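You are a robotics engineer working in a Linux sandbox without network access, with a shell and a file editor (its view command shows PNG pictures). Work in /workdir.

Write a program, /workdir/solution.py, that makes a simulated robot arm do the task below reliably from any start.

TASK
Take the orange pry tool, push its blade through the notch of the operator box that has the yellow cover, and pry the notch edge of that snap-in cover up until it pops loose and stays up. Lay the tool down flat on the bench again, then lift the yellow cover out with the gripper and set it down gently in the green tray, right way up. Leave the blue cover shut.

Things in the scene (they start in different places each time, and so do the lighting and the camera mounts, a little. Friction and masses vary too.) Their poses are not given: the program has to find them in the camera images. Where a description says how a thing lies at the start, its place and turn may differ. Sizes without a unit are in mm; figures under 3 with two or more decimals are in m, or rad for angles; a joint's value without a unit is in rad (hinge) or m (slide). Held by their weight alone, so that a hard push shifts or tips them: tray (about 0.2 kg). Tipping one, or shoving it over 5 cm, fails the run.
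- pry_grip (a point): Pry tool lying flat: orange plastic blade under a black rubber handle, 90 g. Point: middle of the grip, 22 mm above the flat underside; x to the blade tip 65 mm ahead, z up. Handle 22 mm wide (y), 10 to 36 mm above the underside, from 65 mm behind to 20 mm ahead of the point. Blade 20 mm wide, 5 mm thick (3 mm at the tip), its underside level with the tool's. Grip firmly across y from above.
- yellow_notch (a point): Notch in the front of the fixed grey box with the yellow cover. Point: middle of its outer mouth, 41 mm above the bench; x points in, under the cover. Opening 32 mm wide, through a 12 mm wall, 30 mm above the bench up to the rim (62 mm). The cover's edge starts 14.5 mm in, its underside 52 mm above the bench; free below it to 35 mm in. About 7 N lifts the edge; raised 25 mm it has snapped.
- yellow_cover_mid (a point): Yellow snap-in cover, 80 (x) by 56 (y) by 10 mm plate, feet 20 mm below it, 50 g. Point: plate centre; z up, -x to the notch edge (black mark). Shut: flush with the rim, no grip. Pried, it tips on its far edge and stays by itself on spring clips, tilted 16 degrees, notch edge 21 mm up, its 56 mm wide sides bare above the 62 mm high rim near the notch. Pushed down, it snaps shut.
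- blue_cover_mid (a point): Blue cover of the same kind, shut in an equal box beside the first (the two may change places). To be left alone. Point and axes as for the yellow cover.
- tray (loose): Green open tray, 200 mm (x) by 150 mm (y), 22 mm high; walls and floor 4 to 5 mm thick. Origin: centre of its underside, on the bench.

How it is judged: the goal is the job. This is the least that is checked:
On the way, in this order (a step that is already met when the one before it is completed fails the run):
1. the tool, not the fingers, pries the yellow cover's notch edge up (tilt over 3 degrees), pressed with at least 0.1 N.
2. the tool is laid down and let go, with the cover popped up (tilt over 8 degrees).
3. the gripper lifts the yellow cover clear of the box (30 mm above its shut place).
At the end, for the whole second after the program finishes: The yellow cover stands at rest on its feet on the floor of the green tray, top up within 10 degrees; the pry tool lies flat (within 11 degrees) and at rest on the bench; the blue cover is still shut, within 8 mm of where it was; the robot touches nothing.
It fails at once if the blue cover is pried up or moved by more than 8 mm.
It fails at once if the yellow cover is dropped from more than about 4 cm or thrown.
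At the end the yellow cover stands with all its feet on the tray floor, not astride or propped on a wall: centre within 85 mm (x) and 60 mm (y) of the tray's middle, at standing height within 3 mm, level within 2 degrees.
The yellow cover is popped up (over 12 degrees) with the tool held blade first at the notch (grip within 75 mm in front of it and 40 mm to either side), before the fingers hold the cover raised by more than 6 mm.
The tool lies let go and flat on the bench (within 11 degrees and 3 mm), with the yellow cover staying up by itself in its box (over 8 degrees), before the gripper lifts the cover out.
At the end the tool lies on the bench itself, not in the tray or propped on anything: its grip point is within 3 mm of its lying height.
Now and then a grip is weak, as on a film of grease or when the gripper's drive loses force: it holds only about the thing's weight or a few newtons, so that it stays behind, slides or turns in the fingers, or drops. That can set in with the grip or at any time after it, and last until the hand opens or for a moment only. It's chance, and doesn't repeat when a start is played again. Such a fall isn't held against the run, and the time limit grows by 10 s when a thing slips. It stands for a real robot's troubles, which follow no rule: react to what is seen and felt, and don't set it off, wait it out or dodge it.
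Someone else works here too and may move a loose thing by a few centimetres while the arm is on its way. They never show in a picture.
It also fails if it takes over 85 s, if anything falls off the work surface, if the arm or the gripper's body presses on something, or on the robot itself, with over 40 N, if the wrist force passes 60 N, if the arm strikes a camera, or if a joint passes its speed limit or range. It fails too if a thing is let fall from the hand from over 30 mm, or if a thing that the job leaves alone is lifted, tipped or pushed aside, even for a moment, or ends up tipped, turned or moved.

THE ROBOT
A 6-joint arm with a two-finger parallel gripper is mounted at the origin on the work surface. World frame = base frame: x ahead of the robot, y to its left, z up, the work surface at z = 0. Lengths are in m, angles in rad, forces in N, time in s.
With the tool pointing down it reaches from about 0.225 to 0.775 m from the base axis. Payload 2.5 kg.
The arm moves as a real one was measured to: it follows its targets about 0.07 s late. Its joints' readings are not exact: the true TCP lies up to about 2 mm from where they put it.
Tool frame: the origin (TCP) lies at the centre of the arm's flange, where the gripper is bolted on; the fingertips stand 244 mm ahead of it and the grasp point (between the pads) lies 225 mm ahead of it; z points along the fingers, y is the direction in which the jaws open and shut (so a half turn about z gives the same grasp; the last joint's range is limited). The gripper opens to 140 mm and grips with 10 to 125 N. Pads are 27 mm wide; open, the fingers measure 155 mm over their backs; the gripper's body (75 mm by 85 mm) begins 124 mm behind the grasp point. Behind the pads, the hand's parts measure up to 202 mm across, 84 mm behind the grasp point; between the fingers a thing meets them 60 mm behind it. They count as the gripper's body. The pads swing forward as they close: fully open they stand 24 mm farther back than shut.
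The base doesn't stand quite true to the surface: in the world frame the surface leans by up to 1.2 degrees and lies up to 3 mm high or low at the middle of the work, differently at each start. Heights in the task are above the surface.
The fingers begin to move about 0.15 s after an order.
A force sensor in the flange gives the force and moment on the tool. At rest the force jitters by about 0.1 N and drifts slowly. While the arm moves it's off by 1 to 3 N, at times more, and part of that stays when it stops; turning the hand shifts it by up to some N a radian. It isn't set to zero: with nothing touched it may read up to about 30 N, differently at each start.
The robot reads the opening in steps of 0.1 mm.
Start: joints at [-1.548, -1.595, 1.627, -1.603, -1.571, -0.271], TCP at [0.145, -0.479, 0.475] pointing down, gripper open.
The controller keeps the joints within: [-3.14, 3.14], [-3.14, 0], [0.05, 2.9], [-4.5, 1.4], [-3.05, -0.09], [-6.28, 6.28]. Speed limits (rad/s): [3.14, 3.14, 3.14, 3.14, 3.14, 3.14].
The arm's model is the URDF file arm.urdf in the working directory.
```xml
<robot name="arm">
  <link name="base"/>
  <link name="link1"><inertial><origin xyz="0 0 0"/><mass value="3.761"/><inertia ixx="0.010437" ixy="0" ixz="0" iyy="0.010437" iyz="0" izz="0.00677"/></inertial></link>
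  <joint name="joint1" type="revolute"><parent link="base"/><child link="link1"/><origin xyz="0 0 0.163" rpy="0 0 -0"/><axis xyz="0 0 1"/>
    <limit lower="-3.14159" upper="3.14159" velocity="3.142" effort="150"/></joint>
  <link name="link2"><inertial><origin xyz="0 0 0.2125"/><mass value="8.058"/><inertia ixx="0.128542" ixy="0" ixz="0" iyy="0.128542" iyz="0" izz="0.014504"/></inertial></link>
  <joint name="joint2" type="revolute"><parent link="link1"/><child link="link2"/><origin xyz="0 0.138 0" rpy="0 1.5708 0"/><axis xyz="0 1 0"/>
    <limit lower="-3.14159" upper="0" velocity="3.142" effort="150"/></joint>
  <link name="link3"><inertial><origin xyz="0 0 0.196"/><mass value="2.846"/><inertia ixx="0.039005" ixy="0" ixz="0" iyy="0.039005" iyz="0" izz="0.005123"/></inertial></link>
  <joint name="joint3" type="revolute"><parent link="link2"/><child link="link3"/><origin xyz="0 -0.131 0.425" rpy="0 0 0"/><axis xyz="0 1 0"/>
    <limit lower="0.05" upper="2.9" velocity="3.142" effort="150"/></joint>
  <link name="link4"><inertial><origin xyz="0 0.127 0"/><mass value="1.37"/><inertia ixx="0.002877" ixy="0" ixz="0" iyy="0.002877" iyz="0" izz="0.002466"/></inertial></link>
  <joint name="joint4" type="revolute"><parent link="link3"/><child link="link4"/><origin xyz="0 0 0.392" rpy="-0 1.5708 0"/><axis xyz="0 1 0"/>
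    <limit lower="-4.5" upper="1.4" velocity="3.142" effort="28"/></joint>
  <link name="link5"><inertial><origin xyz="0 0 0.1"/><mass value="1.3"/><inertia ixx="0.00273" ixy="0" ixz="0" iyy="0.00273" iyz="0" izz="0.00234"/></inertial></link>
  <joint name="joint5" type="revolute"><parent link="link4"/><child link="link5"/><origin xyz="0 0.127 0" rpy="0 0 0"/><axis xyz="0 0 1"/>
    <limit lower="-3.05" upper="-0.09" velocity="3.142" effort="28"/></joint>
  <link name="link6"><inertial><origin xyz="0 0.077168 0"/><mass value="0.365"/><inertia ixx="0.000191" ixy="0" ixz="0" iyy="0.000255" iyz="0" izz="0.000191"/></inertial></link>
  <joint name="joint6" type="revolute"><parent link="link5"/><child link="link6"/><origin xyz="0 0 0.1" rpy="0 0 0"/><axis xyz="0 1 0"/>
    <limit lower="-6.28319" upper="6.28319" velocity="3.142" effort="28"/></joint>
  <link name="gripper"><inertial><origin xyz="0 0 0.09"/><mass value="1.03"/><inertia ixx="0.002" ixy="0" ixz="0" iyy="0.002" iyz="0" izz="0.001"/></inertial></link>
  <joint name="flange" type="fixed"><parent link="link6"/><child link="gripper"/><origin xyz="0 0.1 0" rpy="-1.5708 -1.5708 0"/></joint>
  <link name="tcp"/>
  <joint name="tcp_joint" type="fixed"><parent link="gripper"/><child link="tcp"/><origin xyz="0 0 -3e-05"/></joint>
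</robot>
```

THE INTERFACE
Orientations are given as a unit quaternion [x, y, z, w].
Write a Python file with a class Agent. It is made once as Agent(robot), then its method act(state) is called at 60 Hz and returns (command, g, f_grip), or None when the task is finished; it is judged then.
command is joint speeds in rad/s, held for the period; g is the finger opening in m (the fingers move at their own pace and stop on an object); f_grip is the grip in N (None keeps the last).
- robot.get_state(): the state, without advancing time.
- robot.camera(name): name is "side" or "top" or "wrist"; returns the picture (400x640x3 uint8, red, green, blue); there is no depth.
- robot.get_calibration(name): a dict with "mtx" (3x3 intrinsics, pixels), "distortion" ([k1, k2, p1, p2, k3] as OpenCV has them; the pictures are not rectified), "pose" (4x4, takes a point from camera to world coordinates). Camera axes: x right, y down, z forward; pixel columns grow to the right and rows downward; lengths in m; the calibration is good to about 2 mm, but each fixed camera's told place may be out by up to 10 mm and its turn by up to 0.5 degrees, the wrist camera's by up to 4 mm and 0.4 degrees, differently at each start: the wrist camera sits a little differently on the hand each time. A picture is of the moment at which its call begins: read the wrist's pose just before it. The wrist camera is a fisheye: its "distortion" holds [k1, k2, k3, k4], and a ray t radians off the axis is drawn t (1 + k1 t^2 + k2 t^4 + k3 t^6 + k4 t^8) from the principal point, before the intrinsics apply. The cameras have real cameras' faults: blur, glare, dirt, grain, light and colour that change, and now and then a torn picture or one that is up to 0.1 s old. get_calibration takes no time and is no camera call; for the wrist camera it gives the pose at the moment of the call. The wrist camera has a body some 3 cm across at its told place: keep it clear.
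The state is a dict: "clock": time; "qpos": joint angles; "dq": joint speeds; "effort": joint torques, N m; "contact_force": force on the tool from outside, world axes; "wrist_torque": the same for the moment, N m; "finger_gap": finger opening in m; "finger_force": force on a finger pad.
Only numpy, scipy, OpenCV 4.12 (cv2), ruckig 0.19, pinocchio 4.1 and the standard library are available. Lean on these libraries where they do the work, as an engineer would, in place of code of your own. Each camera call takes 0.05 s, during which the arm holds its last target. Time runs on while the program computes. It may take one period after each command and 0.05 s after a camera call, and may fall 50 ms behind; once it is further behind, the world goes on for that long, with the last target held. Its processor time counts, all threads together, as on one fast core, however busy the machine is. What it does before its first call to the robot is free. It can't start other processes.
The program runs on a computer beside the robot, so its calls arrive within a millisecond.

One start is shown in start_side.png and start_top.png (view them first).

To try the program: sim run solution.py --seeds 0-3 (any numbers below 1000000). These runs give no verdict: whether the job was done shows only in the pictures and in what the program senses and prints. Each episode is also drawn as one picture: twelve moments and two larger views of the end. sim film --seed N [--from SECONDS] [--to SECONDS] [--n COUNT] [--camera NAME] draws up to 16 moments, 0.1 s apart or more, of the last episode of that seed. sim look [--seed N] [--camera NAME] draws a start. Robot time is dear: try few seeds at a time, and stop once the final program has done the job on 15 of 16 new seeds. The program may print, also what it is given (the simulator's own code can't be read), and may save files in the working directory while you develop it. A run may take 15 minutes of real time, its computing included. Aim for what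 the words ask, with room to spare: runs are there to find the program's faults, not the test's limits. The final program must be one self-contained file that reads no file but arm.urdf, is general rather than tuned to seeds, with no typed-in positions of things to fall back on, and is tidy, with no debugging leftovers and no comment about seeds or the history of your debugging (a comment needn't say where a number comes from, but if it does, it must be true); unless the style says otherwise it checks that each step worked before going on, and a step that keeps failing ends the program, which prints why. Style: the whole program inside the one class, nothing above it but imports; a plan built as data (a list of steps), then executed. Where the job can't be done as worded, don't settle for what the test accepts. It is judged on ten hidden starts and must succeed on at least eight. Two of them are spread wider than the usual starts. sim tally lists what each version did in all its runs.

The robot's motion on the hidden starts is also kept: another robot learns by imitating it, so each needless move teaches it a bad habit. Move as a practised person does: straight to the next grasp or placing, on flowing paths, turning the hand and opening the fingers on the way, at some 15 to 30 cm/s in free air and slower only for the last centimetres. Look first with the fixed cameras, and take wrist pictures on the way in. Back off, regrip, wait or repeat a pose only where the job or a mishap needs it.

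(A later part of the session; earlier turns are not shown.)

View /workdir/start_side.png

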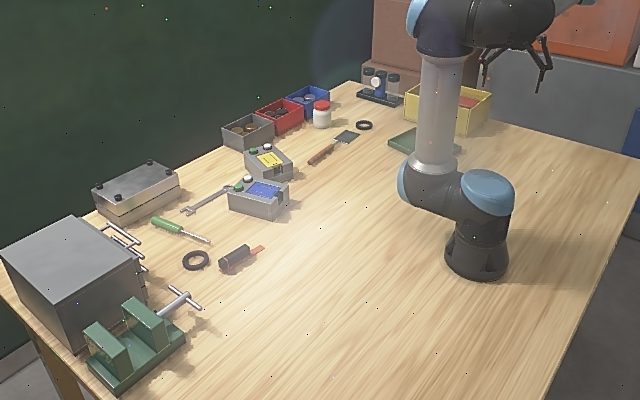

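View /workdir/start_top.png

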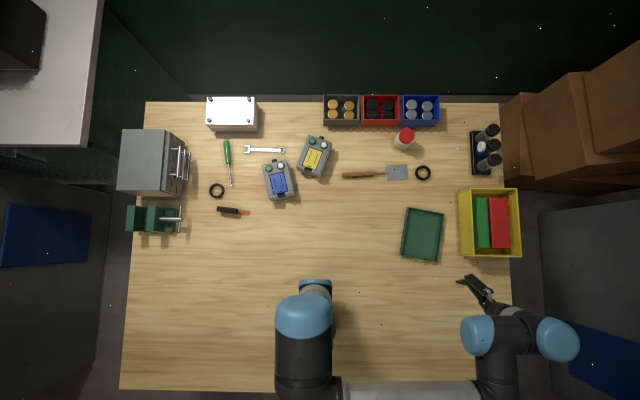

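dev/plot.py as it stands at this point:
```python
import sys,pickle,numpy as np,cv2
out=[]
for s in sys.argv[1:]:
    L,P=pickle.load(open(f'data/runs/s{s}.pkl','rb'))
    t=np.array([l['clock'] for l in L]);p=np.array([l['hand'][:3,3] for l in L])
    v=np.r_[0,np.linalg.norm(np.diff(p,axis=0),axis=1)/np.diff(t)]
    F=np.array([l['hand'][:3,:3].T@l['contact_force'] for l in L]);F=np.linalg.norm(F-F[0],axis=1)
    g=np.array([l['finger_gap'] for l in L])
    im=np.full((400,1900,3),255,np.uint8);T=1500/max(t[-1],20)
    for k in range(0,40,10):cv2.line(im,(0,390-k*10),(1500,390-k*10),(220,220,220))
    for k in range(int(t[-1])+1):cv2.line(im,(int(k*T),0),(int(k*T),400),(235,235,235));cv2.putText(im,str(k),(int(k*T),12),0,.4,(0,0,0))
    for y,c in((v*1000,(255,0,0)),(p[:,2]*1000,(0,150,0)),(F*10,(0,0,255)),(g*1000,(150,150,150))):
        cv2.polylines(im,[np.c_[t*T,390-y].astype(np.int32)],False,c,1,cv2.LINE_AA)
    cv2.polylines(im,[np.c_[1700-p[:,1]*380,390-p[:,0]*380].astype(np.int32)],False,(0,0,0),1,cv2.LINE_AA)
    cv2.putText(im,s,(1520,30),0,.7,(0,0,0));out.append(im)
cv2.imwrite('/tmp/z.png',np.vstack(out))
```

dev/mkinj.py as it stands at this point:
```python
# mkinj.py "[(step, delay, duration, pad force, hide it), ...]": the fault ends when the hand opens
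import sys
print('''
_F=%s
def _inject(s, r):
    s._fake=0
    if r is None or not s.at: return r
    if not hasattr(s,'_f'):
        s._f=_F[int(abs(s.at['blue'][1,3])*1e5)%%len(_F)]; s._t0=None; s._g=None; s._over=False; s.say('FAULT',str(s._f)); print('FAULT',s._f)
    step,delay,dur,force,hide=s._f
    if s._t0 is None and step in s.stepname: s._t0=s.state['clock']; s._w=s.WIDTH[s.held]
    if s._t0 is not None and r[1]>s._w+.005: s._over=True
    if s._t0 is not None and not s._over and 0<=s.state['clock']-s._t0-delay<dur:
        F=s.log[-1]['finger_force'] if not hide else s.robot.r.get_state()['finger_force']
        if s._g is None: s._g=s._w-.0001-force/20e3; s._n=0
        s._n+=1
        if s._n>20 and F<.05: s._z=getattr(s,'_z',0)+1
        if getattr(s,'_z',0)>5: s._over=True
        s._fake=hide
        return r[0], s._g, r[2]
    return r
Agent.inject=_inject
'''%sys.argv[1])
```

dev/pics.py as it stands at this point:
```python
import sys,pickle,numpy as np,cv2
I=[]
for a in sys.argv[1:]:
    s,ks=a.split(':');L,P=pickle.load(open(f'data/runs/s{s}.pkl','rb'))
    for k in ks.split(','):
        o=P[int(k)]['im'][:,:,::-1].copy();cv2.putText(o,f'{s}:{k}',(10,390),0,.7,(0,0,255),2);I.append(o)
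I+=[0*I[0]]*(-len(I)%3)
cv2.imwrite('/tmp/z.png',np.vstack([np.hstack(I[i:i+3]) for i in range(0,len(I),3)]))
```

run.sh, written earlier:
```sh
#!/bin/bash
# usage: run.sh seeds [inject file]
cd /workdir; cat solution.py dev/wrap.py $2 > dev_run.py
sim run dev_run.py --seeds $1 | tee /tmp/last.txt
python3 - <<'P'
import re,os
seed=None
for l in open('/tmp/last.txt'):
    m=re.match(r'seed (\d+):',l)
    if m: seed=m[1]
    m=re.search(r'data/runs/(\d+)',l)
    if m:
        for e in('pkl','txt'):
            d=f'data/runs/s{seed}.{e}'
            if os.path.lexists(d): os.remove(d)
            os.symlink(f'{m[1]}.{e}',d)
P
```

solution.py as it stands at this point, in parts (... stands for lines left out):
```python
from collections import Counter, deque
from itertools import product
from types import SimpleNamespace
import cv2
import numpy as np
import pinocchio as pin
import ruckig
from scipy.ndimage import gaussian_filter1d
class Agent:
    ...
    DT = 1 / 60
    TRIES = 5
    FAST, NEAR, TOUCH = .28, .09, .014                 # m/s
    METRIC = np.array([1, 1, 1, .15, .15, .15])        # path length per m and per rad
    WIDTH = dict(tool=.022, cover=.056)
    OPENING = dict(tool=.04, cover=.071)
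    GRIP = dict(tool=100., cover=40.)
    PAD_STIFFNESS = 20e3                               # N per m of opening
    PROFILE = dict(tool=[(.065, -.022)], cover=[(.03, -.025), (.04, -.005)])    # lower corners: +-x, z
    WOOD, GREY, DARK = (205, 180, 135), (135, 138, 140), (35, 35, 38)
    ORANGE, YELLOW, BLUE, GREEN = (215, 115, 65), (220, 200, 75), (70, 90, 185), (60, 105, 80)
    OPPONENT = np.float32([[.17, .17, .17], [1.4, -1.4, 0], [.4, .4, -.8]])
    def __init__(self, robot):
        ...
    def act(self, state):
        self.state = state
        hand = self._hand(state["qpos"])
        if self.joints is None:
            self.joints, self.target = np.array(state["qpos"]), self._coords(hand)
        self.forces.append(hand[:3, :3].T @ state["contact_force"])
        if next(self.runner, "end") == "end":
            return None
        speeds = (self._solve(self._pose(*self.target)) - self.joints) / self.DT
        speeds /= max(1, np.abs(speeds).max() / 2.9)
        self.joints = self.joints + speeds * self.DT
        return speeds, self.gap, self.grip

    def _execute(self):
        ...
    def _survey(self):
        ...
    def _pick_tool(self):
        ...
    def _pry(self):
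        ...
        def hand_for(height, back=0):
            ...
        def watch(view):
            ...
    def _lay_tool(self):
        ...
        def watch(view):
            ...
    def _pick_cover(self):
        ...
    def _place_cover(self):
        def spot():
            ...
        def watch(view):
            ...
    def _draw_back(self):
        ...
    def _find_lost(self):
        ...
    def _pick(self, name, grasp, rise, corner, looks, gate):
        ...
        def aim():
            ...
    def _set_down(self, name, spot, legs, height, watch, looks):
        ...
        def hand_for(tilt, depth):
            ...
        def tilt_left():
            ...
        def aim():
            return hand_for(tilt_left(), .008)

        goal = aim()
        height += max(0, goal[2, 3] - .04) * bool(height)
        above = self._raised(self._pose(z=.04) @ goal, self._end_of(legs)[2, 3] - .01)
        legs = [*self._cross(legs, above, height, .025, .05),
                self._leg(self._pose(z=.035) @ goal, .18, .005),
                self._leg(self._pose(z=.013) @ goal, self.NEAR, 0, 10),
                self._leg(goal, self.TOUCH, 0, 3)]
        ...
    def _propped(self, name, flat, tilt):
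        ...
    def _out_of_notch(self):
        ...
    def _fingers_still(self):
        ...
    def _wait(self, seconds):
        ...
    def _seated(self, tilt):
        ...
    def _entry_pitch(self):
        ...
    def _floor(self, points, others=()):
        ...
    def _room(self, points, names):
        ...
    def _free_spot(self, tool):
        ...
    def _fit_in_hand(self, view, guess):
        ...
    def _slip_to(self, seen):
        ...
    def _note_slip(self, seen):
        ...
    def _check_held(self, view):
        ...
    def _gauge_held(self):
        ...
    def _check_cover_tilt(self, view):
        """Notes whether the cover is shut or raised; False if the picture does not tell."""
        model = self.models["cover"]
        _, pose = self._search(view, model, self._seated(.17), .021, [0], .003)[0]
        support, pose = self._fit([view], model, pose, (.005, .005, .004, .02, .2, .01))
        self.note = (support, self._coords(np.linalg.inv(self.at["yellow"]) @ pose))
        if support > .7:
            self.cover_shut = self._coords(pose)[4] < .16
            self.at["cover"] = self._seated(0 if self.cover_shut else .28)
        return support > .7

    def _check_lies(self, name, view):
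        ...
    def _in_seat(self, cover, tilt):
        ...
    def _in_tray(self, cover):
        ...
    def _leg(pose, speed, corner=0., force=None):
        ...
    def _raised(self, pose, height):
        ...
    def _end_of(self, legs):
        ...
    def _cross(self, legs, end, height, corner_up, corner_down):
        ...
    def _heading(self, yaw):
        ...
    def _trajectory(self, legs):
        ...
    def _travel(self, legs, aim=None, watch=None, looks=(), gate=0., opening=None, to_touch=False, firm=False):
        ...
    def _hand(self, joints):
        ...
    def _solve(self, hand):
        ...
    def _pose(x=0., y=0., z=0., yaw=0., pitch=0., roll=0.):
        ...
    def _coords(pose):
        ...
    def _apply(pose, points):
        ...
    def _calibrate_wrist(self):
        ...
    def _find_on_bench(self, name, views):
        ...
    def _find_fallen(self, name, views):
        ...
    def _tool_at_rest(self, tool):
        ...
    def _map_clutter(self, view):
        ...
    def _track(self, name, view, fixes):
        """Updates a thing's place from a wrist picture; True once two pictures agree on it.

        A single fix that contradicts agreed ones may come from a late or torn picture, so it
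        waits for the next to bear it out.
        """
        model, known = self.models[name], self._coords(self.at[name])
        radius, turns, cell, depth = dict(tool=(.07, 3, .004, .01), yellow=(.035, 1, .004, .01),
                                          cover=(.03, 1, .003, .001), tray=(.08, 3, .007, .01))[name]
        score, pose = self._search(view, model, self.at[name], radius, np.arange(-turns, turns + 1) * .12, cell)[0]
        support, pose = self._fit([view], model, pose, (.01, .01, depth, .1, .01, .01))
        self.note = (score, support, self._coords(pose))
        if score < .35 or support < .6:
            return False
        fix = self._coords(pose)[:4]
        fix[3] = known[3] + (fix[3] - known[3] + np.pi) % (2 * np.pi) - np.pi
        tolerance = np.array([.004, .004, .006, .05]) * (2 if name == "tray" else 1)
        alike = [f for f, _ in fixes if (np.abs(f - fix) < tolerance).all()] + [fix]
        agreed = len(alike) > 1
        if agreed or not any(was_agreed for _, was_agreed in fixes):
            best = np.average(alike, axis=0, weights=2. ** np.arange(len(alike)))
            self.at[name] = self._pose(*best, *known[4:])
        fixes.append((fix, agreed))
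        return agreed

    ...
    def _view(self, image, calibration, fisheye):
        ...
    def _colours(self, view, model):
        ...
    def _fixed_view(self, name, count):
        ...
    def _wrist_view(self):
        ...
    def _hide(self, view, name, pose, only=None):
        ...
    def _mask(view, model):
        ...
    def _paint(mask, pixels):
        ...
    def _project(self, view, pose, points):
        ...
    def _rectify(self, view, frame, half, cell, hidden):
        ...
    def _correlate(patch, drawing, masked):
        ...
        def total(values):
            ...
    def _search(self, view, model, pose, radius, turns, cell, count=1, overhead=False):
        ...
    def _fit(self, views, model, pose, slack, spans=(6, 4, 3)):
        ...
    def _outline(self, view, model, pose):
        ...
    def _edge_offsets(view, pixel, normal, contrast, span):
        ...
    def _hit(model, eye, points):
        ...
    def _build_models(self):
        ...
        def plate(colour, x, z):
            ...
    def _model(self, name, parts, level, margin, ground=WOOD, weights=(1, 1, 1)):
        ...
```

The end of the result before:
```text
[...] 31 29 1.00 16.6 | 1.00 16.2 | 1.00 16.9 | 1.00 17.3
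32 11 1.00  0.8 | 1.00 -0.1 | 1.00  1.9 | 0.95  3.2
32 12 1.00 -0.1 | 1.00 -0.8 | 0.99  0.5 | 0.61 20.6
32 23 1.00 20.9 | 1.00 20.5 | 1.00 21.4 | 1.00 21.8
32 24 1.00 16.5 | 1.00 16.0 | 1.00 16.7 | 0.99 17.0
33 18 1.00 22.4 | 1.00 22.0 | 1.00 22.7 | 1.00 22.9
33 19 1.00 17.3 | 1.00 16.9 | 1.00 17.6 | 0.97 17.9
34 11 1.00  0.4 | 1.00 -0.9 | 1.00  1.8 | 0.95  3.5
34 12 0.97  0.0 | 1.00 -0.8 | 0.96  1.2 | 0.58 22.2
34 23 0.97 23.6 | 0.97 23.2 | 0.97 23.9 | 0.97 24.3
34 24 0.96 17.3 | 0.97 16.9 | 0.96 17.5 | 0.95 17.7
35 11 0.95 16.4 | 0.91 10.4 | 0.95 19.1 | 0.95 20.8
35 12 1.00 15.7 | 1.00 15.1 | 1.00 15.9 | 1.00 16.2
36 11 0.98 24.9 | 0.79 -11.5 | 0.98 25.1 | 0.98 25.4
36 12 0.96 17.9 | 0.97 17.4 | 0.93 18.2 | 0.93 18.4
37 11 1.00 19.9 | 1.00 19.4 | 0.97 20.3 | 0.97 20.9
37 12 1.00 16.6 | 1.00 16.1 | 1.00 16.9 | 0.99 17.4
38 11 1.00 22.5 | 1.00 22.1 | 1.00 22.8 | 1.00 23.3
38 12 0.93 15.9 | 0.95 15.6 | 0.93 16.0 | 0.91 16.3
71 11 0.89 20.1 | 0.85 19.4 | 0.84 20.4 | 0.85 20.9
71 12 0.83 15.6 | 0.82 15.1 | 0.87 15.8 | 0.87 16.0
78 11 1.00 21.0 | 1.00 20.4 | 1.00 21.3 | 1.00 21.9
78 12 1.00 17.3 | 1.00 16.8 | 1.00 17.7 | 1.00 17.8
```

```bash
cd /workdir && cat > /tmp/e.py <<'E'
exec(open('dev/ed.py').read())
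rep('''        model = self.models["cover"]
        _, pose = self._search(view, model, self._seated(.17), .021, [0], .003)[0]
        support, pose = self._fit([view], model, pose, (.005, .005, .004, .02, .2, .01))
''','''        support, pose = max((self._fit([view], self.models["cover"], self._seated(tilt), (.005, .005, .004, .02, .2, .01))
                             for tilt in (.28, 0)), key=lambda fit: fit[0])
''')
rep("cover=(.03, 1, .003, .001), tray=(.08, 3, .007, .01))[name]","cover=(.03 if self.fallen == name else .009, 1, .003, .001),\n                                          tray=(.08, 3, .007, .01))[name]")
save()
E
python3 /tmp/e.py; dev/run.sh 88,73,113,47,44,93 | grep -v -e data/runs -e drawn; python3 dev/plot.py 88 44
```

View /tmp/z.png

```text
seed 88: ran (19.98 s, 0.3 s of it while the program computed)
  peaks (forces smoothed over 0.04 s; joint_speed as a share of its limit): {'wrist_N': 10.07, 'joint_speed': 0.79}; upsets: ['pry_tool was moved 24 mm at 2.9 s']
  printed:
    Done: the cover stands in the tray and the tool lies on the bench.
seed 73: ran (21.15 s, 0.28 s of it while the program computed)
  peaks (forces smoothed over 0.04 s; joint_speed as a share of its limit): {'wrist_N': 11.13, 'joint_speed': 0.55}
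  printed:
    Done: the cover stands in the tray and the tool lies on the bench.
seed 113: ran (19.55 s, 0.28 s of it while the program computed)
  peaks (forces smoothed over 0.04 s; joint_speed as a share of its limit): {'wrist_N': 11.42, 'joint_speed': 0.33}
  printed:
    Done: the cover stands in the tray and the tool lies on the bench.
seed 47: ran (20.17 s, 0.33 s of it while the program computed)
  peaks (forces smoothed over 0.04 s; joint_speed as a share of its limit): {'wrist_N': 16.2, 'joint_speed': 0.62}
  printed:
    Done: the cover stands in the tray and the tool lies on the bench.
seed 44: ran (20.04 s, 0.29 s of it while the program computed)
  peaks (forces smoothed over 0.04 s; joint_speed as a share of its limit): {'wrist_N': 10.48, 'joint_speed': 0.82}
  printed:
    Done: the cover stands in the tray and the tool lies on the bench.
seed 93: ran (20.65 s, 0.32 s of it while the program computed)
  peaks (forces smoothed over 0.04 s; joint_speed as a share of its limit): {'wrist_N': 9.22, 'joint_speed': 0.72}
  printed:
    Done: the cover stands in the tray and the tool lies on the bench.
6 run
```

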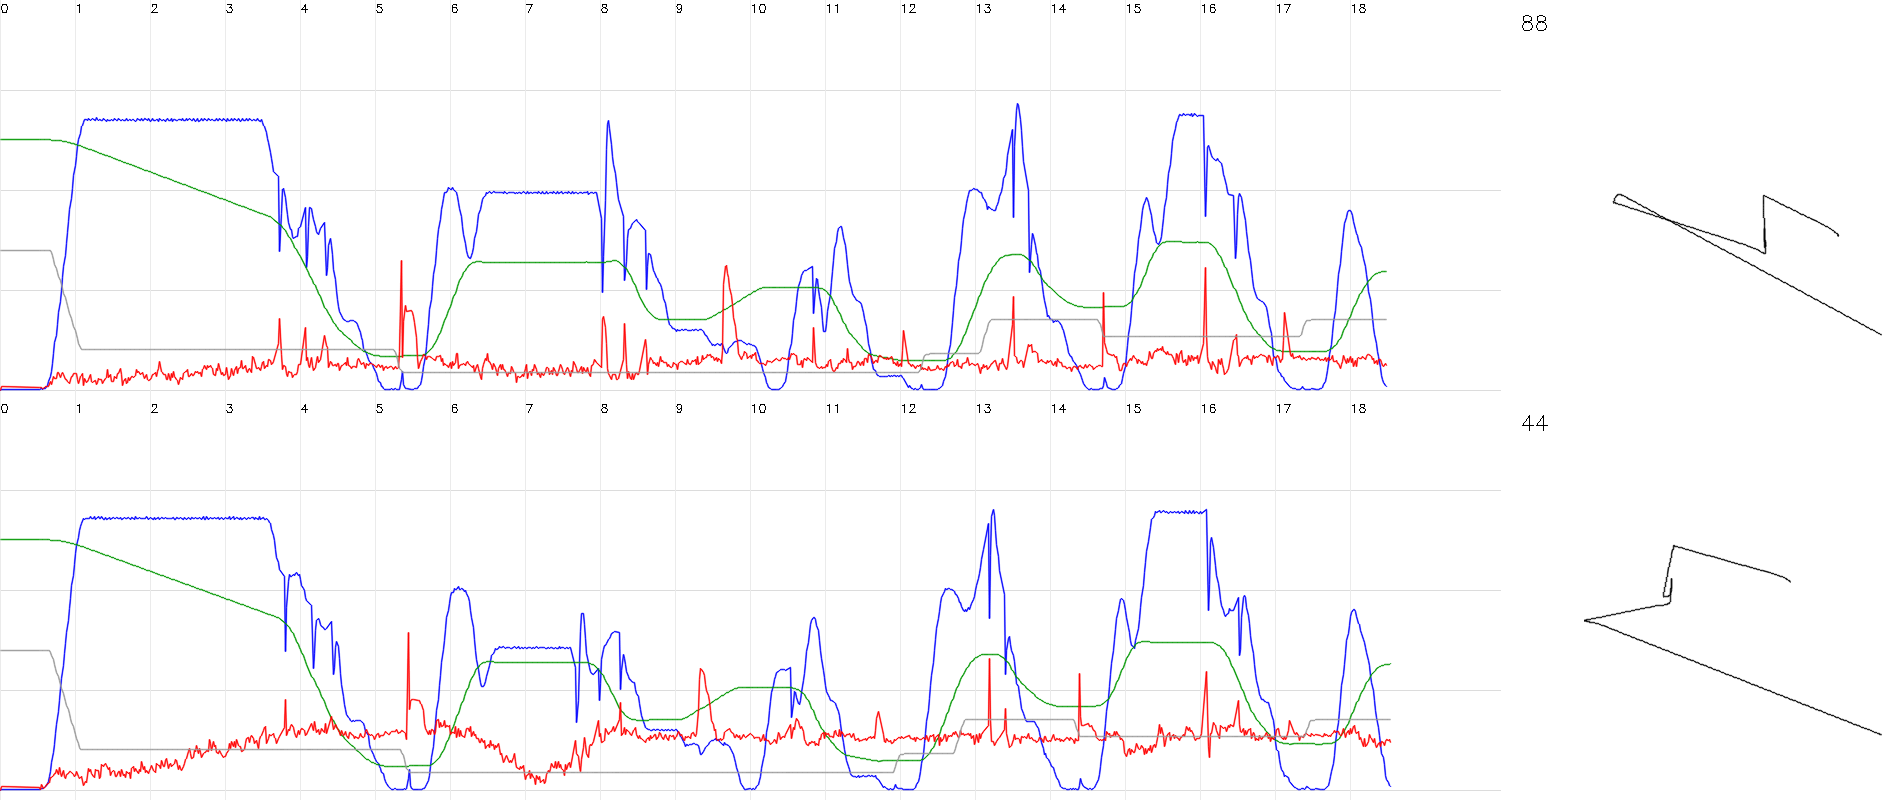

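```bash
cd /workdir && sed -i 's|np.abs(speeds).max() / 2.9|np.abs(speeds).max() / 2.5|' solution.py && python3 dev/mkinj.py "[('set the',.35,99,-1.6,0),('set the',.9,99,-1.3,0),('set the',1.2,99,-1.8,0)]" > /tmp/inj.py; dev/run.sh 39-43 /tmp/inj.py | grep -v -e data/runs; for s in 39 40 41 42 43; do echo "## $s"; sed -n '/== set the cover/,$p' data/runs/s$s.txt | cut -c1-150 | head -60; done
```

```text
seed 39: ran (27.35 s, 1.25 s of it while the program computed)
  peaks (forces smoothed over 0.04 s; joint_speed as a share of its limit): {'wrist_N': 28.46, 'joint_speed': 0.76}
  printed:
    FAULT ('set the', 0.9, 99, -1.3, 0)
    Could not set the cover in the tray: the cover has shifted in the fingers.
    Could not set the cover in the tray: the cover slipped out of the fingers.
    Done: the cover stands in the tray and the tool lies on the bench.
seed 40: ran (19.68 s, 0.27 s of it while the program computed)
  peaks (forces smoothed over 0.04 s; joint_speed as a share of its limit): {'wrist_N': 9.96, 'joint_speed': 0.45}
  printed:
    FAULT ('set the', 0.9, 99, -1.3, 0)
    Done: the cover stands in the tray and the tool lies on the bench.
seed 41: ran (19.67 s, 0.3 s of it while the program computed)
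  peaks (forces smoothed over 0.04 s; joint_speed as a share of its limit): {'wrist_N': 11.87, 'joint_speed': 0.43}; upsets: ['pry_tool was moved 15 mm at 2.9 s']
  printed:
    FAULT ('set the', 0.9, 99, -1.3, 0)
    Done: the cover stands in the tray and the tool lies on the bench.
seed 42: ran (21.57 s, 0.36 s of it while the program computed)
  peaks (forces smoothed over 0.04 s; joint_speed as a share of its limit): {'wrist_N': 9.85, 'joint_speed': 0.28}
  printed:
    FAULT ('set the', 0.9, 99, -1.3, 0)
    Done: the cover stands in the tray and the tool lies on the bench.
seed 43: ran (23.58 s, 0.68 s of it while the program computed)
  peaks (forces smoothed over 0.04 s; joint_speed as a share of its limit): {'wrist_N': 11.55, 'joint_speed': 0.5}
  printed:
    FAULT ('set the', 0.9, 99, -1.3, 0)
    Could not pry the cover up: the tool slipped out of the fingers.
    Done: the cover stands in the tray and the tool lies on the bench.
seed 39 drawn, picture: /workdir/pics/film_66_39.png
seed 40 drawn, picture: /workdir/pics/film_66_40.png
seed 41 drawn, picture: /workdir/pics/film_66_41.png
seed 42 drawn, picture: /workdir/pics/film_66_42.png
seed 43 drawn, picture: /workdir/pics/film_66_43.png
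5 run
## 39
14.37 == set the cover in the tray
15.93   _check_held  0.98 [ 0.3  0.   0.5  0.  -0.2  0. ] -> True | pic 18 z148 v28 8ms
15.93   _track tray 0.86 0.90 [ 574.8 -306.5   -3.3    6.2    0.1    0.2] -> False | pic 18 z148 v28 36ms
16.35   _check_held  0.45 None -> False | pic 19 z100 v18 8ms
16.35   _track tray 0.84 0.79 [ 575.  -304.6   -1.6    6.9    0.1    0.1] -> True | pic 19 z100 v18 36ms
16.53   _check_held  0.45 None -> raised | pic 20 z71 v18 8ms
16.73 !! the cover has shifted in the fingers
16.73 == set the cover in the tray
16.73   _gauge_held  0.63 [  3.9  -0.1 -16.4   0.1  43.8   0.1] -> None | pic 21 z64 v4 371ms
17.24 !! the cover slipped out of the fingers
17.24 == look for what is missing
18.57   _find_fallen cover 
        1.37 [ 511. -307.   29.   -4.   -5.   -0.] 
        1.36 [ 510. -308.   24.  175.    2.  177.] 
        1.34 [ 512. -306.   39.   -6.    2.    0.] 
        0.88 [ 595. -199.   50.   10.   26.   -9.] -> 1.37 [ 511.1 -307.3   28.9   -4.5    0.     0. ] | pic 22 z130 v0 612ms
19.98   _find_fallen cover 
        1.37 [ 511. -307.   32.   -5.   -5.    1.] 
        1.36 [ 512. -307.   32.   -5.   -5.    1.] 
        1.36 [ 512. -307.   32.   -5.   -4.    1.] 
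        1.36 [ 511. -307.   32.   -5.   -4.   -1.] -> 1.37 [ 511.5 -306.9   31.9   -4.9    0.     0. ] | pic 23 z160 v0 756ms
19.98 == pick up the cover
20.85   _track cover 0.89 0.99 [ 512.2 -306.6   32.1   -4.8   -0.     0. ] -> False | pic 24 z143 v14 20ms
21.18   _track cover 0.88 0.95 [ 512.6 -306.6   31.6   -5.1   -0.1   -0. ] -> True | pic 25 z92 v16 16ms
22.68 == set the cover in the tray
23.57   _check_held  0.60 None -> False | pic 27 z148 v15 8ms
23.57   _track tray 0.90 0.90 [ 575.6 -304.2   -0.9    6.9   -0.1    0.2] -> False | pic 27 z148 v15 36ms
24.00   _check_held  1.00 [ 0.5  0.  -2.8  0.  -0.6  0. ] -> True | pic 28 z102 v18 4ms
24.00   _track tray 0.92 0.96 [ 575.5 -304.9   -0.7    6.9   -0.2    0. ] -> True | pic 28 z102 v18 36ms
24.57   _check_held  1.00 [ 0.4  0.  -2.5  0.  -0.9  0. ] -> True | pic 29 z44 v5 4ms
24.92   _check_lies cover 1.00 [ 1.   0.3 -3.4 -0.1 -2.9  2.2] -> None | pic 30 z44 v0 12ms
24.92 == draw back and check
25.85   _check_lies cover 1.00 [-0.8 -0.4 -0.3  0.2 -2.3 -0.5] -> None | pic 31 z124 v1 8ms
## 40
13.30 == set the cover in the tray
15.62   _check_held  1.00 [-0.1  0.   0.1  0.  -0.1  0. ] -> True | pic 18 z148 v28 8ms
15.62   _track tray 0.94 1.00 [ 462.1 -361.9    4.6   -2.1    0.2    0.1] -> False | pic 18 z148 v28 36ms
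16.02   _check_held  1.00 [-0.   0.   0.7  0.  -0.4  0. ] -> True | pic 19 z109 v18 4ms
16.02   _track tray 0.95 1.00 [ 461.3 -361.     5.2   -2.2    0.3   -0.1] -> True | pic 19 z109 v18 28ms
16.85   _check_held  1.00 [-0.1  0.   1.   0.  -0.2  0. ] -> True | pic 20 z46 v1 4ms
17.18   _check_lies cover 1.00 [-0.2  0.2  0.7  0.2 -0.3 -0.3] -> None | pic 21 z46 v0 16ms
17.18 == draw back and check
18.18   _check_lies cover 1.00 [-0.  -0.2  0.6 -0.3 -0.  -0.5] -> None | pic 22 z126 v1 7ms
## 41
14.40 == set the cover in the tray
15.67   _check_held  1.00 [-0.3  0.  -0.3  0.  -0.1  0. ] -> True | pic 18 z148 v27 4ms
15.67   _track tray 0.95 0.97 [ 385.  -236.2    5.5   10.1   -0.1   -0. ] -> False | pic 18 z148 v27 28ms
16.08   _check_held  1.00 [-0.1  0.   0.5  0.  -0.4  0. ] -> True | pic 19 z110 v17 7ms
16.08   _track tray 0.93 1.00 [ 384.8 -235.6    5.    10.4   -0.    -0. ] -> True | pic 19 z110 v17 44ms
16.83   _check_held  1.00 [-0.2  0.   0.5  0.   0.2  0. ] -> True | pic 20 z48 v1 4ms
17.17   _check_lies cover 1.00 [-0.2  0.1  0.4  0.  -0.  -0.5] -> None | pic 21 z48 v0 12ms
17.17 == draw back and check
18.17   _check_lies cover 1.00 [ 0.1 -0.5  0.4  0.   0.2 -0.6] -> None | pic 22 z128 v0 8ms
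## 42
15.72 == set the cover in the tray
17.44   _check_held  0.92 [-0.6  0.  -1.7  0.  -0.7  0. ] -> True | pic 18 z148 v28 4ms
17.44   _track tray 0.90 0.00 [ 435.6 -351.6   -0.     6.2   -0.     0. ] -> False | pic 18 z148 v28 32ms
17.86   _check_held  1.00 [-0.2  0.  -0.9  0.   1.   0. ] -> True | pic 19 z103 v18 4ms
17.86   _track tray 0.81 0.98 [ 439.9 -353.7   -0.3    6.8    0.1    0.1] -> False | pic 19 z103 v18 24ms
18.04   _check_held  1.00 [-0.2  0.  -0.6  0.   0.9  0. ] -> True | pic 20 z73 v19 4ms
18.04   _track tray 0.85 0.98 [ 439.9 -353.7   -0.5    6.9    0.2    0.2] -> True | pic 20 z73 v19 24ms
18.74   _check_held  0.98 [-0.1  0.   0.8  0.   1.3  0. ] -> True | pic 21 z41 v1 4ms
19.07   _check_lies cover 0.97 [-0.3  0.2  0.6 -0.1 -1.   1.4] -> None | pic 22 z41 v0 4ms
19.07 == draw back and check
20.07   _check_lies cover 0.97 [ 0.3 -0.5  0.3  0.2 -0.6 -0.6] -> None | pic 23 z121 v0 8ms
## 43
18.08 == set the cover in the tray
19.58   _check_held  1.00 [0.1 0.  0.8 0.  1.3 0. ] -> True | pic 22 z148 v28 4ms
19.58   _track tray 0.94 0.98 [ 599.8 -384.3    7.1   11.5   -0.3   -0. ] -> False | pic 22 z148 v28 36ms
20.00   _check_held  1.00 [ 0.   0.   0.8  0.  -0.1  0. ] -> True | pic 23 z110 v16 4ms
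20.00   _track tray 0.94 1.00 [ 599.  -383.7    6.8   11.8   -0.    -0.1] -> True | pic 23 z110 v16 32ms
20.75   _check_held  1.00 [-0.8  0.   0.7  0.  -0.1  0. ] -> True | pic 24 z49 v1 4ms
21.08   _check_lies cover 1.00 [-0.8  0.1 -0.4 -0.1 -0.6 -0.8] -> None | pic 25 z49 v0 8ms
21.08 == draw back and check
22.08   _check_lies cover 1.00 [ 0.2 -0.5 -0.1 -0.  -1.4 -0.6] -> None | pic 26 z129 v0 8ms
```

```bash
cd /workdir && python3 - <<'E'
import pickle,numpy as np
L,P=pickle.load(open(f'data/runs/s39.pkl','rb'))
F=np.array([l['contact_force'] for l in L]);F=np.linalg.norm(F-F[0],axis=1);k=F.argmax()
print([(round(l['clock'],2),round(l['finger_gap']*1e3,1),round(float(l['finger_force']),1),round(l['hand'][2,3]*1e3,1),round(f)) for l,f in zip(L[k-20:k+30:2],F[k-20:k+30:2])])
E
sed -n '/== pry/,/== lay/p' data/runs/s43.txt | cut -c1-150;  python3 dev/pics.py 39:19,20,21,22,25,26
```

View /tmp/z.png

```text
[(24.23, 52.9, 45.6, np.float64(75.5), 2), (24.27, 52.9, 45.6, np.float64(70.7), 3), (24.3, 52.9, 45.6, np.float64(66.5), 3), (24.33, 52.9, 45.6, np.float64(62.8), 3), (24.37, 52.9, 45.6, np.float64(59.6), 2), (24.4, 52.9, 45.6, np.float64(56.5), 2), (24.43, 52.9, 45.6, np.float64(53.6), 3), (24.47, 52.9, 45.6, np.float64(50.7), 3), (24.5, 52.9, 45.6, np.float64(47.8), 3), (24.53, 52.9, 45.8, np.float64(45.3), 2), (24.57, 53.0, 49.0, np.float64(44.4), 44), (24.65, 52.9, 46.0, np.float64(45.2), 4), (24.68, 52.9, 46.0, np.float64(45.2), 5), (24.72, 52.9, 46.0, np.float64(45.2), 5), (24.75, 52.9, 46.1, np.float64(45.2), 5), (24.78, 55.3, 12.5, np.float64(45.1), 3), (24.82, 62.9, 0.0, np.float64(44.8), 3), (24.85, 69.1, 0.0, np.float64(44.6), 2), (24.88, 69.9, 0.0, np.float64(44.5), 2), (24.92, 70.0, 0.0, np.float64(44.5), 2), (25.0, 70.0, 0.0, np.float64(44.5), 2), (25.03, 70.0, 0.0, np.float64(44.5), 2), (25.07, 70.0, 0.0, np.float64(44.5), 2), (25.1, 70.0, 0.0, np.float64(44.8), 2), (25.13, 70.0, 0.0, np.float64(45.3), 2)]
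 5.38 == pry the cover up
 6.18 !! the tool slipped out of the fingers
 6.18 == look for what is missing
 7.10   _find_fallen tool 
        1.39 [486. 236.  22.   4.  -0.  -0.] 
        1.39 [486. 236.  22.   4.  -0.  -0.] -> 1.39 [486.  235.6  22.3   3.8  -0.    0. ] | pic 8 z130 v1 696ms
 7.10 == pick up the tool
 7.68   _track tool 0.91 0.95 [486.1 235.7  22.4   3.7  -0.   -0.1] -> False | pic 9 z124 v2 20ms
 8.00   _track tool 0.90 0.95 [486.1 235.9  23.    3.7  -0.   -0.2] -> True | pic 10 z78 v16 20ms
 9.60 == pry the cover up
11.23   _check_held  0.94 [-0.1  0.  -1.   0.   0.2  0. ] -> True | pic 12 z128 v28 4ms
11.23   _track yellow 0.85 0.90 [458.2 -87.6   6.  -10.4  -0.6  -0.3] -> False | pic 12 z128 v28 16ms
11.52   _check_held  0.94 [-0.1  0.  -0.9  0.   0.3  0. ] -> True | pic 13 z126 v25 8ms
11.52   _track yellow 0.90 1.00 [457.1 -87.4   4.6 -10.7  -0.1   0. ] -> True | pic 13 z126 v25 16ms
11.80   _check_held  0.94 [-0.1  0.  -0.5  0.   0.1  0. ] -> True | pic 14 z86 v16 8ms
11.80   _track yellow 0.88 1.00 [456.7 -85.7   5.1 -10.4   0.1  -0.2] -> True | pic 14 z86 v16 16ms
13.57   _check_cover_tilt  1.00 [57.7  1.  70.7 -0.2 22.3 -0.3] -> True | pic 15 z108 v0 8ms
13.57 == lay the tool down
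```

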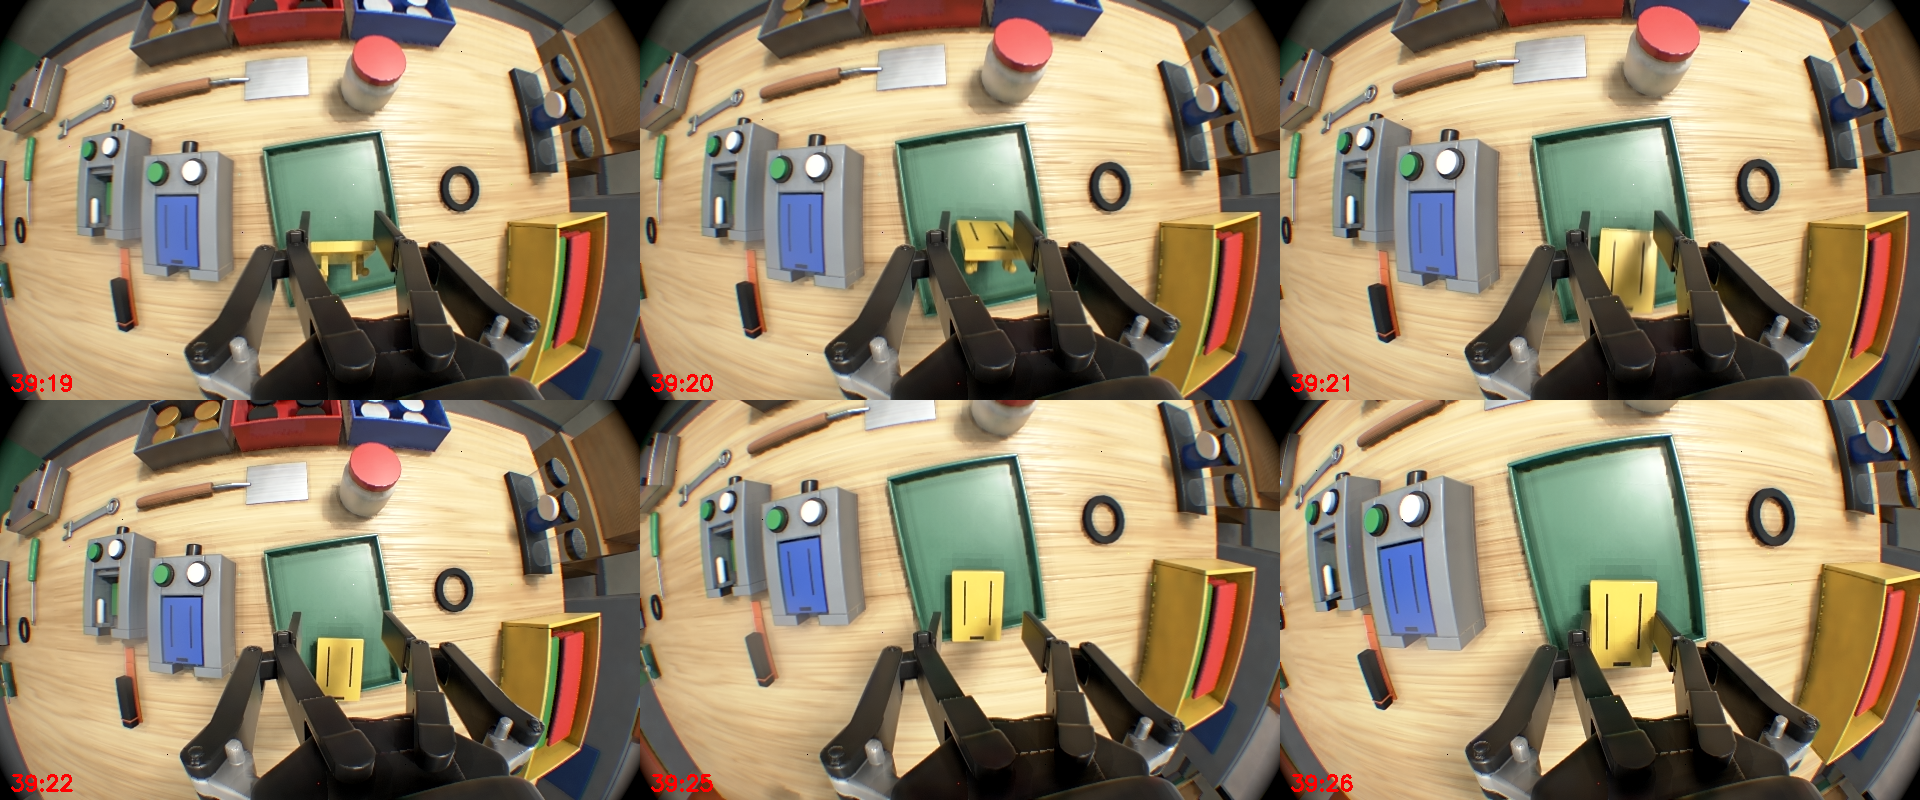

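```bash
cd /workdir && cat > /tmp/e.py <<'E'
exec(open('dev/ed.py').read())
rep('''                self._leg(self._pose(z=.013) @ goal, self.NEAR, 0, 10),
''','''                self._leg(self._pose(z=.019) @ goal, self.NEAR, 0, 10),
                self._leg(self._pose(z=.012) @ goal, .035, 0, 7),
''')
save()
E
python3 /tmp/e.py; cat > dev/t_wide.py <<'E'
import sys;sys.path.insert(0,'.')
import numpy as np,io,contextlib
from types import SimpleNamespace as N
from solution import Agent
np.set_printoptions(precision=2,suppress=True,linewidth=200)
class F(Agent):
    def _survey(s):
        yield
        s.at=dict(s.truth);s.at['cover']=s._seated(0);s.tool_home=s.at['tool'];s.clutter=N(room=np.ones((240,240)),cell=.005,corner=np.array([-.2,-.6]))
    def _wrist_view(s): return N(hand=s._hand(s.state['qpos']))
    def _track(s,n,v,f): return True
    def _search(s,v,m,p,*a): return [(1,p)]
    def _fit_in_hand(s,v,g): return 1,g
    def _check_cover_tilt(s,v): s.cover_shut=False;s.at['cover']=s._seated(.28);return True
    def _check_lies(s,n,v): s.at[n]=s._pose(*s._coords(s.at[n])[:4])
    def _gauge_held(s): pass
rng=np.random.default_rng(int(sys.argv[1]))
def place(a,r0,r1,th,yaw,z=0):
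    r,t=rng.uniform(r0,r1),rng.uniform(*th);return a._pose(r*np.cos(t),r*np.sin(t),z,rng.uniform(*yaw))
for k in range(40):
    a=F(None)
    while 1:
        T=dict(tool=place(a,.27,.77,(-.3,1.4),(-3.14,3.14),.022),yellow=place(a,.33,.74,(-.7,.7),(-1.4,1.4)),blue=place(a,.33,.74,(-.7,.7),(-1,1)),tray=place(a,.3,.77,(-1.3,.2),(-1,1)))
        c=[T['tool'][:2,3],a._apply(T['yellow'],np.array([.07,0,0]))[:2],a._apply(T['blue'],np.array([.07,0,0]))[:2],T['tray'][:2,3]]
        if min(np.linalg.norm(c[i]-c[j]) for i in range(4) for j in range(i))>.18: break
    a.truth=T;q=np.array([-1.548,-1.595,1.627,-1.603,-1.571,-0.271]);gap=.14;Q=[];E=[];R=[];V=[];out=io.StringIO()
    with contextlib.redirect_stdout(out):
      for i in range(6000):
        r=a.act(dict(clock=i/60,qpos=q,contact_force=np.zeros(3),finger_gap=gap,finger_force=50.))
        if r is None: break
        q=q+r[0]/60;gap=r[1] or (.022 if r[2]>50 else .056);h=a._hand(q);Q.append(q);E.append(np.linalg.norm(h[:3,3]-a.target[:3]));R.append(np.hypot(*h[:2,3]))
    Q=np.array(Q);print(k,'%.1fs err %.1fmm rmin %.2f rmax %.2f'%(i/60,1e3*max(E),min(R),max(R)),'q3',Q[:,2].min().round(2),Q[:,2].max().round(2),'q5',Q[:,4].min().round(2),Q[:,4].max().round(2),'q6',Q[:,5].min().round(2),Q[:,5].max().round(2),'pitch %.2f'%a._entry_pitch(),out.getvalue()[:40].strip())
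E
python3 dev/t_wide.py 0
```

```text
0 21.3s err 2.1mm rmin 0.37 rmax 0.78 q3 0.93 1.99 q5 -1.57 -1.3 q6 -3.0 -0.27 pitch 0.00 Done: the cover stands in the tray and t
1 22.3s err 7.3mm rmin 0.28 rmax 0.71 q3 1.27 2.29 q5 -1.58 -1.38 q6 -0.72 4.51 pitch 0.00 Done: the cover stands in the tray and t
2 21.8s err 3.6mm rmin 0.26 rmax 0.67 q3 1.43 2.49 q5 -1.64 -1.57 q6 -1.21 1.69 pitch 0.00 Done: the cover stands in the tray and t
3 19.2s err 4.9mm rmin 0.35 rmax 0.60 q3 1.6 2.55 q5 -1.57 -1.29 q6 -1.56 2.32 pitch 0.00 Done: the cover stands in the tray and t
4 21.5s err 0.8mm rmin 0.27 rmax 0.54 q3 1.63 2.17 q5 -1.57 -1.36 q6 -2.31 1.05 pitch 0.00 Done: the cover stands in the tray and t
5 22.3s err 0.0mm rmin 0.30 rmax 0.73 q3 1.14 2.16 q5 -1.57 -1.38 q6 -1.54 -0.27 pitch 0.00 Done: the cover stands in the tray and t
6 21.7s err 4.5mm rmin 0.26 rmax 0.70 q3 1.26 2.42 q5 -1.6 -1.53 q6 -0.27 4.79 pitch 0.00 Done: the cover stands in the tray and t
7 23.3s err 0.0mm rmin 0.29 rmax 0.69 q3 1.3 2.15 q5 -1.57 -1.34 q6 -2.45 -0.27 pitch 0.00 Done: the cover stands in the tray and t
8 20.8s err 0.0mm rmin 0.25 rmax 0.74 q3 1.13 2.55 q5 -1.57 -1.31 q6 -2.56 -0.27 pitch 0.00 Done: the cover stands in the tray and t
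9 20.5s err 0.0mm rmin 0.31 rmax 0.77 q3 1.03 2.31 q5 -1.79 -1.57 q6 -0.27 1.62 pitch 0.00 Done: the cover stands in the tray and t
10 18.7s err 2.5mm rmin 0.32 rmax 0.63 q3 1.56 2.4 q5 -1.84 -1.57 q6 -0.46 1.25 pitch 0.00 Done: the cover stands in the tray and t
11 21.8s err 2.0mm rmin 0.32 rmax 0.66 q3 1.43 2.41 q5 -1.57 -1.35 q6 -2.23 2.19 pitch 0.00 Done: the cover stands in the tray and t
12 21.4s err 0.0mm rmin 0.28 rmax 0.68 q3 1.37 2.55 q5 -1.64 -1.54 q6 -0.67 0.23 pitch 0.00 Done: the cover stands in the tray and t
13 20.3s err 7.4mm rmin 0.29 rmax 0.52 q3 1.63 2.53 q5 -1.59 -1.48 q6 -0.33 2.6 pitch 0.00 Done: the cover stands in the tray and t
14 19.9s err 2.3mm rmin 0.31 rmax 0.58 q3 1.63 2.32 q5 -1.57 -1.29 q6 -1.7 0.2 pitch 0.00 Done: the cover stands in the tray and t
15 23.4s err 4.9mm rmin 0.27 rmax 0.76 q3 1.01 2.55 q5 -1.57 -1.4 q6 -4.28 -0.27 pitch 0.00 Done: the cover stands in the tray and t
16 20.6s err 0.0mm rmin 0.26 rmax 0.65 q3 1.46 2.56 q5 -1.62 -1.29 q6 -1.55 0.26 pitch 0.20 Done: the cover stands in the tray and t
17 20.7s err 3.5mm rmin 0.36 rmax 0.71 q3 1.22 2.03 q5 -1.59 -1.45 q6 -1.49 0.61 pitch 0.00 Done: the cover stands in the tray and t
18 20.2s err 0.0mm rmin 0.28 rmax 0.59 q3 1.63 2.49 q5 -1.57 -1.32 q6 -1.12 -0.27 pitch 0.00 Done: the cover stands in the tray and t
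19 21.9s err 0.0mm rmin 0.28 rmax 0.74 q3 1.13 2.44 q5 -1.57 -1.29 q6 -1.51 1.28 pitch 0.00 Done: the cover stands in the tray and t
20 21.4s err 6.4mm rmin 0.39 rmax 0.73 q3 1.17 2.15 q5 -1.63 -1.57 q6 -0.27 4.47 pitch 0.00 Done: the cover stands in the tray and t
21 21.5s err 2.5mm rmin 0.29 rmax 0.70 q3 1.06 2.16 q5 -1.57 -1.39 q6 -2.47 1.66 pitch 0.00 Done: the cover stands in the tray and t
22 22.7s err 0.0mm rmin 0.29 rmax 0.71 q3 1.26 2.54 q5 -1.57 -1.31 q6 -1.97 0.74 pitch 0.00 Done: the cover stands in the tray and t
23 19.8s err 3.8mm rmin 0.29 rmax 0.72 q3 1.21 2.69 q5 -1.57 -1.3 q6 -1.3 0.46 pitch 0.00 Done: the cover stands in the tray and t
24 19.4s err 0.0mm rmin 0.31 rmax 0.72 q3 1.24 2.48 q5 -1.57 -1.29 q6 -2.23 -0.27 pitch 0.00 Done: the cover stands in the tray and t
25 20.9s err 7.5mm rmin 0.28 rmax 0.50 q3 1.63 2.57 q5 -1.57 -1.33 q6 -2.09 2.13 pitch 0.00 Done: the cover stands in the tray and t
26 19.8s err 5.4mm rmin 0.29 rmax 0.70 q3 1.2 2.49 q5 -1.57 -1.33 q6 -2.11 2.01 pitch 0.00 Done: the cover stands in the tray and t
27 21.2s err 4.5mm rmin 0.34 rmax 0.71 q3 1.27 2.4 q5 -1.57 -1.31 q6 -1.96 1.13 pitch 0.00 Done: the cover stands in the tray and t
28 19.9s err 5.2mm rmin 0.26 rmax 0.66 q3 1.41 2.61 q5 -1.57 -1.3 q6 -1.26 1.64 pitch 0.00 Done: the cover stands in the tray and t
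29 21.3s err 6.0mm rmin 0.29 rmax 0.67 q3 1.42 2.53 q5 -1.57 -1.3 q6 -2.65 -0.25 pitch 0.00 Done: the cover stands in the tray and t
30 20.1s err 2.9mm rmin 0.26 rmax 0.69 q3 1.35 2.57 q5 -1.57 -1.3 q6 -1.35 -0.27 pitch 0.00 Done: the cover stands in the tray and t
31 19.3s err 0.0mm rmin 0.30 rmax 0.73 q3 1.2 2.58 q5 -1.82 -1.57 q6 -0.27 1.56 pitch 0.00 Done: the cover stands in the tray and t
32 21.2s err 0.0mm rmin 0.31 rmax 0.71 q3 1.23 2.16 q5 -1.57 -1.44 q6 -0.92 1.05 pitch 0.00 Done: the cover stands in the tray and t
33 22.2s err 5.4mm rmin 0.30 rmax 0.78 q3 0.91 2.21 q5 -1.57 -1.3 q6 -1.37 2.87 pitch 0.00 Done: the cover stands in the tray and t
34 20.8s err 0.0mm rmin 0.29 rmax 0.71 q3 1.3 2.42 q5 -1.84 -1.32 q6 -1.39 -0.27 pitch 0.40 Done: the cover stands in the tray and t
35 20.9s err 0.0mm rmin 0.44 rmax 0.75 q3 0.86 1.82 q5 -1.57 -1.37 q6 -2.36 -0.27 pitch 0.00 Done: the cover stands in the tray and t
36 21.8s err 0.0mm rmin 0.29 rmax 0.73 q3 1.21 2.2 q5 -1.73 -1.57 q6 -0.39 0.98 pitch 0.00 Done: the cover stands in the tray and t
37 20.9s err 0.0mm rmin 0.27 rmax 0.77 q3 1.0 2.4 q5 -1.57 -1.44 q6 -0.6 -0.07 pitch 0.00 Done: the cover stands in the tray and t
38 21.1s err 0.0mm rmin 0.31 rmax 0.73 q3 1.19 2.08 q5 -1.57 -1.3 q6 -2.14 -0.27 pitch 0.00 Done: the cover stands in the tray and t
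39 21.1s err 0.0mm rmin 0.27 rmax 0.50 q3 1.63 2.52 q5 -1.57 -1.43 q6 -2.88 -0.27 pitch 0.00 Done: the cover stands in the tray and t
```

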